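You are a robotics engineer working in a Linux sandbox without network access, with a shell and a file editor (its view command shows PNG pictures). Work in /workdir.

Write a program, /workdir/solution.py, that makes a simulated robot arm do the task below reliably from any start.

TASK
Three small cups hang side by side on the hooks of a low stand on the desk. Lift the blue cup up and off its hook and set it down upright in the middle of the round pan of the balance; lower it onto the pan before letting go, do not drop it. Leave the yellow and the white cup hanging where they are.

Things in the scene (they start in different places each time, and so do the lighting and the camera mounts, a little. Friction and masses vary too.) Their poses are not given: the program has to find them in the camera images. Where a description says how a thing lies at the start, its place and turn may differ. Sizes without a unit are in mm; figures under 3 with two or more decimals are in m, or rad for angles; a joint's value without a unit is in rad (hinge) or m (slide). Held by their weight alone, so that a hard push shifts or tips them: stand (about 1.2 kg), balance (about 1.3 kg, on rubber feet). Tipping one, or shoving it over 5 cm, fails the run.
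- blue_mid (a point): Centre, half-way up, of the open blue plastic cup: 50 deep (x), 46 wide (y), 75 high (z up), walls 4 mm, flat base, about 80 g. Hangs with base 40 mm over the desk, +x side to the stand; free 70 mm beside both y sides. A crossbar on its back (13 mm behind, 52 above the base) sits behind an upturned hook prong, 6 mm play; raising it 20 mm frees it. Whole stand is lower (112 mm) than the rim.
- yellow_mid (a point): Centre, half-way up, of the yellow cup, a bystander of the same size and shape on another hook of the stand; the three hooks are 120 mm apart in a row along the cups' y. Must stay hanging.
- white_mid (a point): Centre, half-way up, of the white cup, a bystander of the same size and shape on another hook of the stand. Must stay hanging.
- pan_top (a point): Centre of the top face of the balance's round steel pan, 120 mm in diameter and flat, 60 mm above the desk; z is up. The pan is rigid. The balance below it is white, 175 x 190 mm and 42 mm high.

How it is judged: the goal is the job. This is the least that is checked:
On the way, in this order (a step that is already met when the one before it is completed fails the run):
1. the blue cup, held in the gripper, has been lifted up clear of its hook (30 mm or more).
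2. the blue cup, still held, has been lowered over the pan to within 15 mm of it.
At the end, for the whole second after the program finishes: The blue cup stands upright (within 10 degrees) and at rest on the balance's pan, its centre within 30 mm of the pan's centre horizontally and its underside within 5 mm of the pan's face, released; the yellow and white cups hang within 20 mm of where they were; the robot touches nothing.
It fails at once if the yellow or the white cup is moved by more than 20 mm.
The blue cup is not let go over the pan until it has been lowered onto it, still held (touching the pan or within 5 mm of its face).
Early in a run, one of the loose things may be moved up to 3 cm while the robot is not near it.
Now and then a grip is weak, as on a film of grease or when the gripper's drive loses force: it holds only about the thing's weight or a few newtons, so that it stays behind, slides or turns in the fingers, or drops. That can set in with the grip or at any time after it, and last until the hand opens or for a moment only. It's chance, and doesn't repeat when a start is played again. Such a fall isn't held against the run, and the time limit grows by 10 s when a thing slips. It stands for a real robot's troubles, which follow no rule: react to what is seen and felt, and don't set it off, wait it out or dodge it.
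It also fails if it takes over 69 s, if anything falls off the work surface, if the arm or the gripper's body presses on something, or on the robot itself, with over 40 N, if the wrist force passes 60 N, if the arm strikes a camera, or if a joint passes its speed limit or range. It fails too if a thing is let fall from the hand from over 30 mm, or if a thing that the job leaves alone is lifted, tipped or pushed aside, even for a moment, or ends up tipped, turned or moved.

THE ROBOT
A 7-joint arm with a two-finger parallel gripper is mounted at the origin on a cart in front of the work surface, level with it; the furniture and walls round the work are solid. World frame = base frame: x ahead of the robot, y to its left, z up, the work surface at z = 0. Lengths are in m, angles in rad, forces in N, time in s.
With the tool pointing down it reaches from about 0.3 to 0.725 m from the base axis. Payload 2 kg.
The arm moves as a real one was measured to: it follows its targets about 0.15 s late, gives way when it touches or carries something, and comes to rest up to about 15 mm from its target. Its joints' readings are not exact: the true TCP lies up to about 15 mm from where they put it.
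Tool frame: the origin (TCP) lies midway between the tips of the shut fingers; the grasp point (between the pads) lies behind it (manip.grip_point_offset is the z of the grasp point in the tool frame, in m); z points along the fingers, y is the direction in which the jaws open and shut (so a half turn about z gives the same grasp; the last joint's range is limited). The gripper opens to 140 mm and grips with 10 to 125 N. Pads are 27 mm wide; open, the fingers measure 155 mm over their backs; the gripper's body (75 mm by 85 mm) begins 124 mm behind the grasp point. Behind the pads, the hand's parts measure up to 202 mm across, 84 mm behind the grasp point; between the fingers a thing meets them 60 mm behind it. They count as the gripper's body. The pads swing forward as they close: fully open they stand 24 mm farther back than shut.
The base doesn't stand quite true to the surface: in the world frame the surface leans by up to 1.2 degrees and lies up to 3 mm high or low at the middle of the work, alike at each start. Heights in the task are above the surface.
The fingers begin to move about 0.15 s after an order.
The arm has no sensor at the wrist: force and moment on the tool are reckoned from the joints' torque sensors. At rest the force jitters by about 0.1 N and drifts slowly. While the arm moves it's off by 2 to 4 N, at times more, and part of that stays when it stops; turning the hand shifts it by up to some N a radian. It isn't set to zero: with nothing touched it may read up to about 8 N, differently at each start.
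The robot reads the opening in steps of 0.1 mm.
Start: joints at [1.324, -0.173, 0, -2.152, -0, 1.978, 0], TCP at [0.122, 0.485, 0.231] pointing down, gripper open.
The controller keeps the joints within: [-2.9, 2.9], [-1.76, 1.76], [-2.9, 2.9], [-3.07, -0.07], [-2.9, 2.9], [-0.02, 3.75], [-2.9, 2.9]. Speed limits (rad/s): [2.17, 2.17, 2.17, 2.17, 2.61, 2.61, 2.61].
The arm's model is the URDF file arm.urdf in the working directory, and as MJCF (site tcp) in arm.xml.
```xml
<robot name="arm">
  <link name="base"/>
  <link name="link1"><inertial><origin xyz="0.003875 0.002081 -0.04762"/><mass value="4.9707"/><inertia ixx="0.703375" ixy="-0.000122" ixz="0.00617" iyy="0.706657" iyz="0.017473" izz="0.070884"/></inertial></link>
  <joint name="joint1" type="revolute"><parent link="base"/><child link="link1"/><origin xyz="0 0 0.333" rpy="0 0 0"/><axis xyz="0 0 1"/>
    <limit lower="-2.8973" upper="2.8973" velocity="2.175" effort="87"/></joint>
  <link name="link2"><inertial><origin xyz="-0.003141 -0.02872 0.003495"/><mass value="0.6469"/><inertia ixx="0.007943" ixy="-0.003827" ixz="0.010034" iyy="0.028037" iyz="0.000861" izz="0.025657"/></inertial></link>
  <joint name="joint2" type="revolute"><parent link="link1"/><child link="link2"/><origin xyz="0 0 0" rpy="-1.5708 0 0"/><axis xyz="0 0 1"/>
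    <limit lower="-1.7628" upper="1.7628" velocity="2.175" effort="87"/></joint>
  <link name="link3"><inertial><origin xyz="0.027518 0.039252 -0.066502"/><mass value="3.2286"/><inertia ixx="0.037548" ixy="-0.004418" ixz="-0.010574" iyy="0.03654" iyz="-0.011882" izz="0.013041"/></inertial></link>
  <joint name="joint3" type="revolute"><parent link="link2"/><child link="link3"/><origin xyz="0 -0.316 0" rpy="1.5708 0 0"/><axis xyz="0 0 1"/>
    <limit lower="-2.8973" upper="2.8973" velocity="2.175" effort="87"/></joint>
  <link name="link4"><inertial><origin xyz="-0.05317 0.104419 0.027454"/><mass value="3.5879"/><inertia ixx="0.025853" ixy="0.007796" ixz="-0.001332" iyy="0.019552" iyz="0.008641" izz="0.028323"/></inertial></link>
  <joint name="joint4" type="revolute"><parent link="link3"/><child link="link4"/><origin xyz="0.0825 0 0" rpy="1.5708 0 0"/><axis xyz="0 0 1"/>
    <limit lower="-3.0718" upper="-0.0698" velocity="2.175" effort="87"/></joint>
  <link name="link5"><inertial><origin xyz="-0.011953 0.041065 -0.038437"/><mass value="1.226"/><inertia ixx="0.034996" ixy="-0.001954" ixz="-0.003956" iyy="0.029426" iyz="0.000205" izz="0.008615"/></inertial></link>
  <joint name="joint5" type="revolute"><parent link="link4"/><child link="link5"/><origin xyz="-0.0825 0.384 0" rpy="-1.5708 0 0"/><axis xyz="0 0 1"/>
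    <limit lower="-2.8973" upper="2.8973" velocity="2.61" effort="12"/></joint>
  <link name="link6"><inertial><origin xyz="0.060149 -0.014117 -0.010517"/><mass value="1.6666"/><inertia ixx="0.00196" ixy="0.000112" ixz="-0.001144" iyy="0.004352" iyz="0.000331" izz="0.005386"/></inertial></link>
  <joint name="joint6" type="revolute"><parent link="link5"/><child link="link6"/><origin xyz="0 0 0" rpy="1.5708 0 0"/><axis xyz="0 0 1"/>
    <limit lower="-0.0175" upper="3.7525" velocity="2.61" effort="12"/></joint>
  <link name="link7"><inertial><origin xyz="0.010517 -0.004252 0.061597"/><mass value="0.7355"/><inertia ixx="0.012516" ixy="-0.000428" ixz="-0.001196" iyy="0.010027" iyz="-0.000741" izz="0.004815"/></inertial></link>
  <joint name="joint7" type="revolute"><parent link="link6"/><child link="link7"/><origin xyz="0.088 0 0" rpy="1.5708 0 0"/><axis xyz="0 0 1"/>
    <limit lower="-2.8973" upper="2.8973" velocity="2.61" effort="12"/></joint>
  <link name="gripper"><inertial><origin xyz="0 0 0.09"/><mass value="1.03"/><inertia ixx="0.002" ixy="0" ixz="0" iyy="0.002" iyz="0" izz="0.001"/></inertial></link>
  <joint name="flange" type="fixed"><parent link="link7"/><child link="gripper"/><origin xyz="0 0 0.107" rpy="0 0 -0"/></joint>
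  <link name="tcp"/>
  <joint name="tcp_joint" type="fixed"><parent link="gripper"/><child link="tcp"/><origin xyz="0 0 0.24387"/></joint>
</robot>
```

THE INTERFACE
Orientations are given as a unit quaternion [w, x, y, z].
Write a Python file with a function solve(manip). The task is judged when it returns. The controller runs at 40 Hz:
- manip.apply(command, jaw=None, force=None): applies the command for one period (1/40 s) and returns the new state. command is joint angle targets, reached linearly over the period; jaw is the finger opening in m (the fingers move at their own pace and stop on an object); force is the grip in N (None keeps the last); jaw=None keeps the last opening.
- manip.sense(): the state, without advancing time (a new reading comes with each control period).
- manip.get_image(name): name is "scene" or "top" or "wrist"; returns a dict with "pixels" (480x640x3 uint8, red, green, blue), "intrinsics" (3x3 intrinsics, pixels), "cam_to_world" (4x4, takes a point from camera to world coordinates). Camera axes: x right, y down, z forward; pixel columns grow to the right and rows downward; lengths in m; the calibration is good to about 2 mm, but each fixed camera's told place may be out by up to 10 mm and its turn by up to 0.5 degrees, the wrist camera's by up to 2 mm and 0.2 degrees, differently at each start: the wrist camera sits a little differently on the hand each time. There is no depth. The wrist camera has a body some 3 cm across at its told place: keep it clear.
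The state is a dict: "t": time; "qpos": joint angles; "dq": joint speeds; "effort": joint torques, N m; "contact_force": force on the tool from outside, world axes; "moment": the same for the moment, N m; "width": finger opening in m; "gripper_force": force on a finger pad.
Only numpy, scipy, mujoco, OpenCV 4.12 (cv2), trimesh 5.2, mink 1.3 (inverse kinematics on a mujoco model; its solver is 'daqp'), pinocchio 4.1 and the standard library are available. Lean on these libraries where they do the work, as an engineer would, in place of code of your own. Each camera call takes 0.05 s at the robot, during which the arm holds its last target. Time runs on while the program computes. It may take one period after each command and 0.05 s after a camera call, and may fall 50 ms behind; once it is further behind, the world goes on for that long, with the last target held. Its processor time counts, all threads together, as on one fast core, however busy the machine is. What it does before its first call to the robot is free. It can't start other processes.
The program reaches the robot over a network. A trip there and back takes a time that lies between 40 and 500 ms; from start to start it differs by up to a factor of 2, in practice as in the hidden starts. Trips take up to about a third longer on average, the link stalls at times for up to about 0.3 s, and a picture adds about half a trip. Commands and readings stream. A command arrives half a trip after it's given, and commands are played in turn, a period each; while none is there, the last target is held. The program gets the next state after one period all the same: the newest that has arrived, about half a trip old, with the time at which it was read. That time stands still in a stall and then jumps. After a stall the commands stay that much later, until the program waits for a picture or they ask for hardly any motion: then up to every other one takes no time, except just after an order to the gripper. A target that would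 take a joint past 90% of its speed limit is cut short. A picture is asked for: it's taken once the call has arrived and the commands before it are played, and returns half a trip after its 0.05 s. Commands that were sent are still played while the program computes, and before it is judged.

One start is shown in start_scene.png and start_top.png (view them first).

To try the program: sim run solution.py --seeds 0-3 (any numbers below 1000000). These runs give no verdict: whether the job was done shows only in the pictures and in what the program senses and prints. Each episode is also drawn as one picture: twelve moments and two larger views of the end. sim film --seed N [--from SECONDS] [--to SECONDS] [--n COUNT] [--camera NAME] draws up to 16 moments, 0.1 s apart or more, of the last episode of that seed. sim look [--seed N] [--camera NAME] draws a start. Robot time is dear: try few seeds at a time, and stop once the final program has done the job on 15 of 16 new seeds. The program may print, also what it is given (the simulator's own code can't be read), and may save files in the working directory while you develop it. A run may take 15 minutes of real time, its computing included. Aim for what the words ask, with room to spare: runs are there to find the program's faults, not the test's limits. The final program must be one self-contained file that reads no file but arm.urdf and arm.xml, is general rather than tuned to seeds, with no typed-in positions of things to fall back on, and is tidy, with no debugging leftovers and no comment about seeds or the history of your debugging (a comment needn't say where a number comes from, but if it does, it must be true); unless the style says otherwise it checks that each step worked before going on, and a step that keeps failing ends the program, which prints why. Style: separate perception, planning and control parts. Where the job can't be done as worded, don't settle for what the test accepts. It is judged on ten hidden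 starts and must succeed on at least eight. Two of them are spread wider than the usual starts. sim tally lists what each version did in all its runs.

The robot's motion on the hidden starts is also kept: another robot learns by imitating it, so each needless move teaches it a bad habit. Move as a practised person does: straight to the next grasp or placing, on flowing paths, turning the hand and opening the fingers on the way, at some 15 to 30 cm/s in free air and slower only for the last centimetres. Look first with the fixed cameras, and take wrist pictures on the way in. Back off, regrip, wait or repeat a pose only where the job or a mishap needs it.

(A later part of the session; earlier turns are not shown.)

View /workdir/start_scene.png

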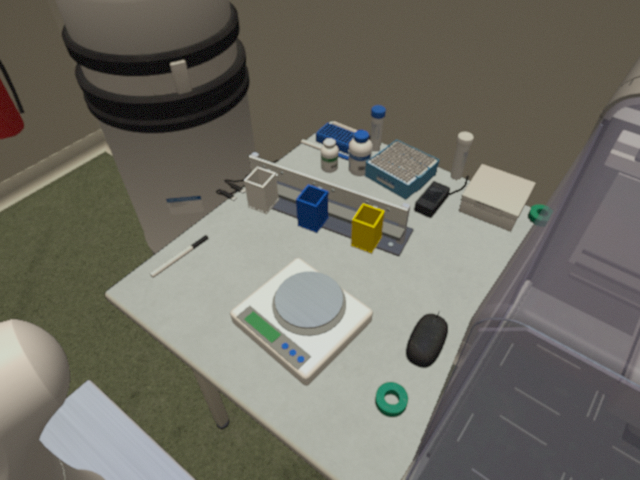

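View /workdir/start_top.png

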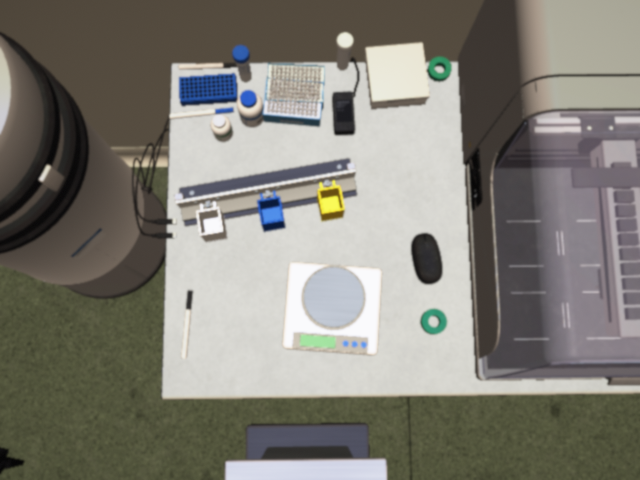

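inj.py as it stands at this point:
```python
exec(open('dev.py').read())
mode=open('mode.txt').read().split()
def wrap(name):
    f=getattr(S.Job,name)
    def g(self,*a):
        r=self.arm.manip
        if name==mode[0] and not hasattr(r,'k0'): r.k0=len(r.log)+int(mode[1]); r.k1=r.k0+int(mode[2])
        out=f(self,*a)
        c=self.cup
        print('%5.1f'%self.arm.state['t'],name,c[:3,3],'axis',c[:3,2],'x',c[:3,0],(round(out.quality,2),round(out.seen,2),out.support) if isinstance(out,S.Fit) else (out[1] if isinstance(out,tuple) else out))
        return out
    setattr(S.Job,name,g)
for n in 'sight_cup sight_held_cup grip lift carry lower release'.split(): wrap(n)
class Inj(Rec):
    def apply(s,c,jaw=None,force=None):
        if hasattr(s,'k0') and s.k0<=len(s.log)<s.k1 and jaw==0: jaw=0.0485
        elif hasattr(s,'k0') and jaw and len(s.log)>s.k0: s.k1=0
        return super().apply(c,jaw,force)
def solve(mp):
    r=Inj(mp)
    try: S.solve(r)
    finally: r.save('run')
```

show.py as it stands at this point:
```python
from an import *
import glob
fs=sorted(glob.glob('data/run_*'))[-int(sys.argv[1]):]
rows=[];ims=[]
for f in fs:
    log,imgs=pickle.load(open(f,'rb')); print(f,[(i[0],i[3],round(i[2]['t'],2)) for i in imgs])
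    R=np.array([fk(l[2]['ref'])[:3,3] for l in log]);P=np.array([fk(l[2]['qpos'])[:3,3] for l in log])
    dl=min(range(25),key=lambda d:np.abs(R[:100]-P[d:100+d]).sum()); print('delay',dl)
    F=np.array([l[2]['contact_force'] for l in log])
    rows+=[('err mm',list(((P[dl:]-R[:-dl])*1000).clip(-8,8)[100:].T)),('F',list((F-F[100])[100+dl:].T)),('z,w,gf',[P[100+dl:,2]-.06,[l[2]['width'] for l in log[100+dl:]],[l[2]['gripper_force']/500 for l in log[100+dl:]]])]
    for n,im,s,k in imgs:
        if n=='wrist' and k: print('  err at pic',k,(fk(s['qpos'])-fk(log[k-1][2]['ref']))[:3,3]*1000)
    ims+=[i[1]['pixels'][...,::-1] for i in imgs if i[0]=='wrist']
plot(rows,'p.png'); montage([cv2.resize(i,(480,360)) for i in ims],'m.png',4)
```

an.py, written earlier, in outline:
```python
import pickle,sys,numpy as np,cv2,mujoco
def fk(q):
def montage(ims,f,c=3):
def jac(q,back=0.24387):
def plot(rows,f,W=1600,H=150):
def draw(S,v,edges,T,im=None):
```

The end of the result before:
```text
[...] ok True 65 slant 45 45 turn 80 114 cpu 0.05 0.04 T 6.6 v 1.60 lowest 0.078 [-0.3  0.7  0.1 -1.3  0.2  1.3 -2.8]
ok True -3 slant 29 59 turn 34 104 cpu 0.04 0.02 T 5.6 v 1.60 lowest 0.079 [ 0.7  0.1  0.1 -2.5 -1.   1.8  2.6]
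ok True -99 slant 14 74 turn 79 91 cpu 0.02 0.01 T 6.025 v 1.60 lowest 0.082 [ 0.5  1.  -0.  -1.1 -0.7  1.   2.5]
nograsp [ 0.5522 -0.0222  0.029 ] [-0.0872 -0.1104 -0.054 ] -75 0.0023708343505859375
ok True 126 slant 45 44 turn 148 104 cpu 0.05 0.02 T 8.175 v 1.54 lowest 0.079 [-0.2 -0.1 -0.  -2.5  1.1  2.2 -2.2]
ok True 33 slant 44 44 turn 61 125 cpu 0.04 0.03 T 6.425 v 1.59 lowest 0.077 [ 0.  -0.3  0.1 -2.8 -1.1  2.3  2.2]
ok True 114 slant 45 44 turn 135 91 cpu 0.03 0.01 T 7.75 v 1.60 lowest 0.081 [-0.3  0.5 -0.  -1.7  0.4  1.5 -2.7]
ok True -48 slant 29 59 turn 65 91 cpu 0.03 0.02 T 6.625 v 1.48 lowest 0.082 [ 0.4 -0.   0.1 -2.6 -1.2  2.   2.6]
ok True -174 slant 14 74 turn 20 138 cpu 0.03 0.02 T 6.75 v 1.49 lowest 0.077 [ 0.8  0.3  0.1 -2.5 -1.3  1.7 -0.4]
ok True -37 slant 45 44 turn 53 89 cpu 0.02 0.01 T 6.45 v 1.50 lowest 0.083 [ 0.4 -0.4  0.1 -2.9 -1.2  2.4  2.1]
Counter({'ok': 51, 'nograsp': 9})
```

```bash
cd /workdir; sim run inj.py --seeds 115; echo carry 24 20 > mode.txt; sim run inj.py --seeds 112,104; python show.py 3 > /dev/null
```

View /workdir/m.png

```text
seed 115: ran (16.84 s, 1.77 s of it while the program computed)
  peaks (forces smoothed over 0.04 s; joint_speed as a share of its limit): {'wrist_N': 2.27, 'joint_speed': 0.46}
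  printed:
      4.0 sight_cup [0.6413 0.0467 0.0825] axis [-0.0207  0.0246  0.9995] x [0.9933 0.1141 0.0178] True
      5.7 grip [0.6413 0.0467 0.0825] axis [-0.0207  0.0246  0.9995] x [0.9933 0.1141 0.0178] None
      6.9 sight_held_cup [0.6437 0.0481 0.1249] axis [-0.0301  0.0243  0.9993] x [0.9929 0.1162 0.027 ] False
      6.9 lift [0.6437 0.0481 0.1249] axis [-0.0301  0.0243  0.9993] x [0.9929 0.1162 0.027 ] None
    Grasping afresh: the cup slipped out of the fingers.
      9.3 sight_cup [ 0.5846 -0.0567  0.0246] axis [-0.3045 -0.9523  0.0173] x [ 0.9522 -0.3039  0.0298] True
     11.5 sight_cup [ 0.5821 -0.0592  0.024 ] axis [-0.3122 -0.9499  0.0169] x [ 0.9499 -0.3118  0.0197] True
     13.2 sight_cup [ 0.5823 -0.0608  0.0249] axis [-0.31   -0.9507  0.0122] x [ 0.9505 -0.3096  0.0245] True
     15.0 sight_cup [ 0.5806 -0.0623  0.021 ] axis [-0.3158 -0.9484  0.0291] x [ 0.9488 -0.3157  0.0097] True
    Stopped: the cup lies in a place or attitude from which the hand cannot stand it up.
    saved data/run_17992209301.pkl
seed 115 drawn, picture: /workdir/pics/film_13_115.png
1 run
seed 112: ran (22.61 s, 1.03 s of it while the program computed)
  peaks (forces smoothed over 0.04 s; joint_speed as a share of its limit): {'wrist_N': 5.27, 'joint_speed': 0.4}
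  printed:
      3.9 sight_cup [0.6455 0.0709 0.0844] axis [-0.0235  0.0309  0.9992] x [ 0.9978 -0.061   0.0254] True
      5.4 grip [0.6455 0.0709 0.0844] axis [-0.0235  0.0309  0.9992] x [ 0.9978 -0.061   0.0254] None
      6.6 sight_held_cup [0.647  0.0737 0.1262] axis [-0.0312  0.0372  0.9988] x [ 0.9983 -0.0483  0.033 ] False
      6.6 lift [0.647  0.0737 0.1262] axis [-0.0312  0.0372  0.9988] x [ 0.9983 -0.0483  0.033 ] None
    Grasping afresh: the cup slipped out of the fingers.
      9.1 sight_cup [0.4872 0.1375 0.0362] axis [-0.0088  0.0136  0.9999] x [ 0.953  -0.3026  0.0125] True
     11.6 sight_cup [0.4876 0.1351 0.0421] axis [-0.0234  0.0191  0.9995] x [ 0.954  -0.2986  0.028 ] True
     14.2 grip [0.4876 0.1351 0.0421] axis [-0.0234  0.0191  0.9995] x [ 0.954  -0.2986  0.028 ] None
     15.9 sight_held_cup [0.4885 0.1367 0.1501] axis [-0.0297  0.0242  0.9993] x [ 0.9558 -0.292   0.0355] False
     15.9 lift [0.4885 0.1367 0.1501] axis [-0.0297  0.0242  0.9993] x [ 0.9558 -0.292   0.0355] None
     17.7 sight_held_cup [ 0.454  -0.0553  0.1302] axis [-0.0215  0.0304  0.9993] x [ 0.9567 -0.2898  0.0294] False
     17.7 carry [ 0.454  -0.0553  0.1302] axis [-0.0215  0.0304  0.9993] x [ 0.9567 -0.2898  0.0294] None
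     19.7 sight_held_cup [ 0.4547 -0.0559  0.1028] axis [-0.0173  0.0264  0.9995] x [ 0.9567 -0.29    0.0243] False
     19.7 lower [ 0.4547 -0.0559  0.1028] axis [-0.0173  0.0264  0.9995] x [ 0.9567 -0.29    0.0243] None
    Done: the blue cup stands 1 mm from the middle of the pan.
     21.2 release [ 0.4547 -0.0559  0.1028] axis [-0.0173  0.0264  0.9995] x [ 0.9567 -0.29    0.0243] None
    saved data/run_17992209646.pkl
seed 104: ran (35.55 s, 3.3 s of it while the program computed)
  peaks (forces smoothed over 0.04 s; joint_speed as a share of its limit): {'wrist_N': 2.86, 'joint_speed': 0.6}
  printed:
      4.2 sight_cup [0.6012 0.0039 0.0842] axis [-0.0185  0.0195  0.9996] x [ 0.9457 -0.3243  0.0239] True
      5.8 grip [0.6012 0.0039 0.0842] axis [-0.0185  0.0195  0.9996] x [ 0.9457 -0.3243  0.0239] None
      7.0 sight_held_cup [0.6008 0.0048 0.123 ] axis [-0.0229  0.0179  0.9996] x [ 0.947  -0.3201  0.0274] False
      7.0 lift [0.6008 0.0048 0.123 ] axis [-0.0229  0.0179  0.9996] x [ 0.947  -0.3201  0.0274] None
    Grasping afresh: the cup slipped out of the fingers.
      9.7 sight_cup [0.5426 0.0449 0.05  ] axis [-0.0193  0.0214  0.9996] x [ 0.9456 -0.3243  0.0252] False
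     11.7 sight_cup [0.5614 0.0434 0.04  ] axis [-0.9326  0.0383 -0.3589] x [ 0.3576 -0.0366 -0.9331] True
     13.3 sight_cup [0.5619 0.039  0.0406] axis [-0.9256  0.0317 -0.3771] x [ 0.3669 -0.1691 -0.9148] True
     15.3 sight_cup [0.5604 0.0403 0.0366] axis [ 0.9326 -0.0365  0.3592] x [ 0.3568 -0.0592 -0.9323] True
     17.5 sight_cup [0.5608 0.0439 0.0403] axis [ 0.9324 -0.0405  0.3591] x [ 0.3591 -0.006  -0.9333] True
     20.2 grip [0.5608 0.0439 0.0403] axis [ 0.9324 -0.0405  0.3591] x [ 0.3591 -0.006  -0.9333] None
    Grasping afresh: the cup slipped out of the fingers.
     22.4 sight_cup [0.5626 0.0475 0.0396] axis [0.9338 0.0485 0.3546] x [ 0.3552 -0.0054 -0.9348] True
     24.6 sight_cup [0.5628 0.0481 0.0405] axis [0.9322 0.0389 0.3598] x [ 0.3585  0.0375 -0.9328] True
     27.5 grip [0.5628 0.0481 0.0405] axis [0.9322 0.0389 0.3598] x [ 0.3585  0.0375 -0.9328] None
     29.0 sight_held_cup [0.5645 0.049  0.1345] axis [0.9367 0.0215 0.3495] x [ 0.3475  0.0662 -0.9353] False
     29.0 lift [0.5645 0.049  0.1345] axis [0.9367 0.0215 0.3495] x [ 0.3475  0.0662 -0.9353] None
     32.3 sight_held_cup [0.4009 0.058  0.1231] axis [-0.0027 -0.0736  0.9973] x [ 0.242  -0.9677 -0.0708] True
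     33.3 sight_held_cup [0.4037 0.06   0.1245] axis [-0.0246  0.0422  0.9988] x [ 0.2416 -0.9692  0.0469] False
     34.2 sight_held_cup [0.4025 0.0598 0.1253] axis [-0.0177  0.0178  0.9997] x [ 0.2339 -0.972   0.0215] False
    Stopped: the cup cannot be brought over the middle of the pan.
    saved data/run_17992209965.pkl
seed 104 drawn, picture: /workdir/pics/film_15_104.png
seed 112 drawn, picture: /workdir/pics/film_15_112.png
2 run
```

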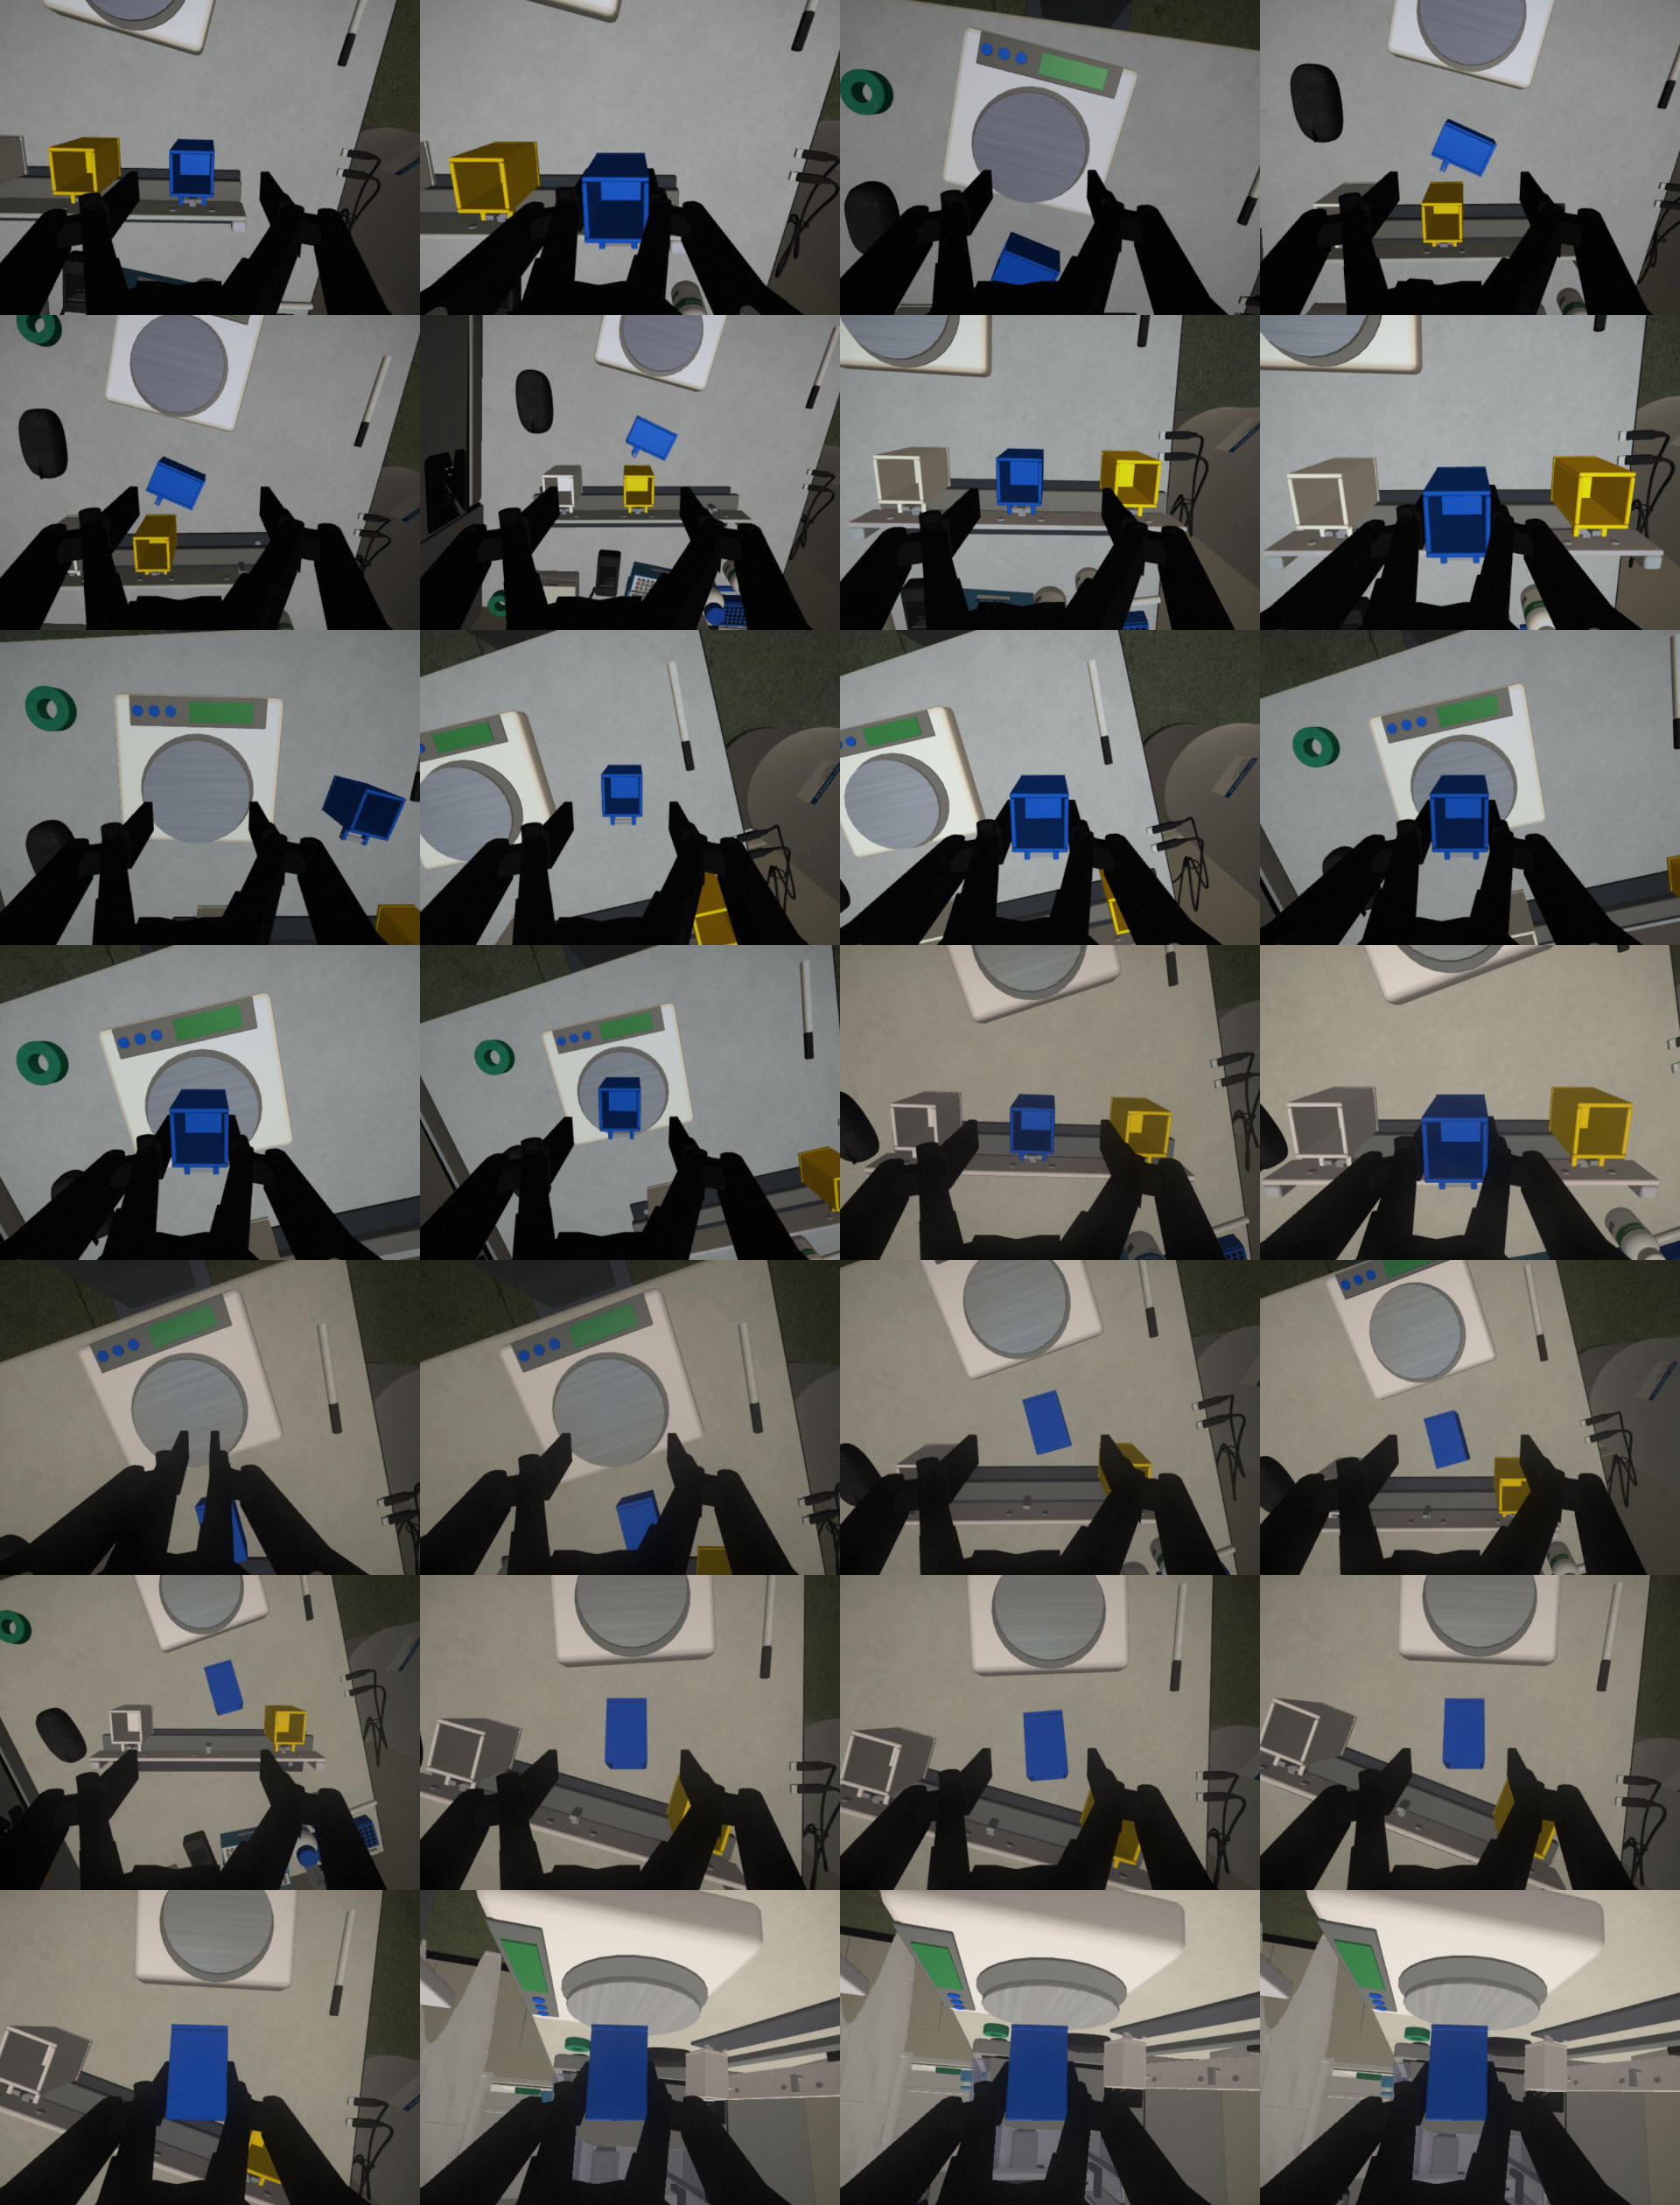

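```bash
cd /workdir; python - <<'E'
from an import *
import glob
rows=[]
for f in sorted(glob.glob('data/run_*')):
    log,imgs=pickle.load(open(f,'rb'))
    J=[l[1] for l in log]
    if J[-1]==0: continue
    ko=max(k for k in range(1,len(J)) if J[k-1]==0 and J[k]>0.06)
    if len(J)-ko>80: continue
    ks=max(i[3] for i in imgs if i[3]<ko-5)
    sl=log[ks:ko+8]
    F=np.array([l[2]['contact_force'][2] for l in sl]); e=np.array([fk(l[2]['qpos'])[2,3] for l in sl])-fk(log[ko][2]['ref'])[2,3]
    rows.append((f[-9:],[F-F[:4].mean(),(e*1000).clip(-2,10),np.full(len(F),2.5)]))
    print(f,ko-ks,(F[-8:]-F[:4].mean()).mean().round(1),(e[-8]*1000).round(1))
plot(rows,'p.png',W=900,H=110)
E
```

View /workdir/p.png

```text
data/run_17992198236.pkl 65 8.3 3.8
data/run_17992198241.pkl 63 6.8 3.9
data/run_17992205671.pkl 37 6.9 3.1
data/run_17992205677.pkl 39 6.6 2.9
data/run_17992205682.pkl 37 3.7 3.1
data/run_17992205686.pkl 38 6.2 2.6
data/run_17992206664.pkl 41 4.3 2.2
data/run_17992206843.pkl 55 2.8 -0.7
data/run_17992206967.pkl 43 4.2 1.9
data/run_17992209646.pkl 70 1.1 1.4
```

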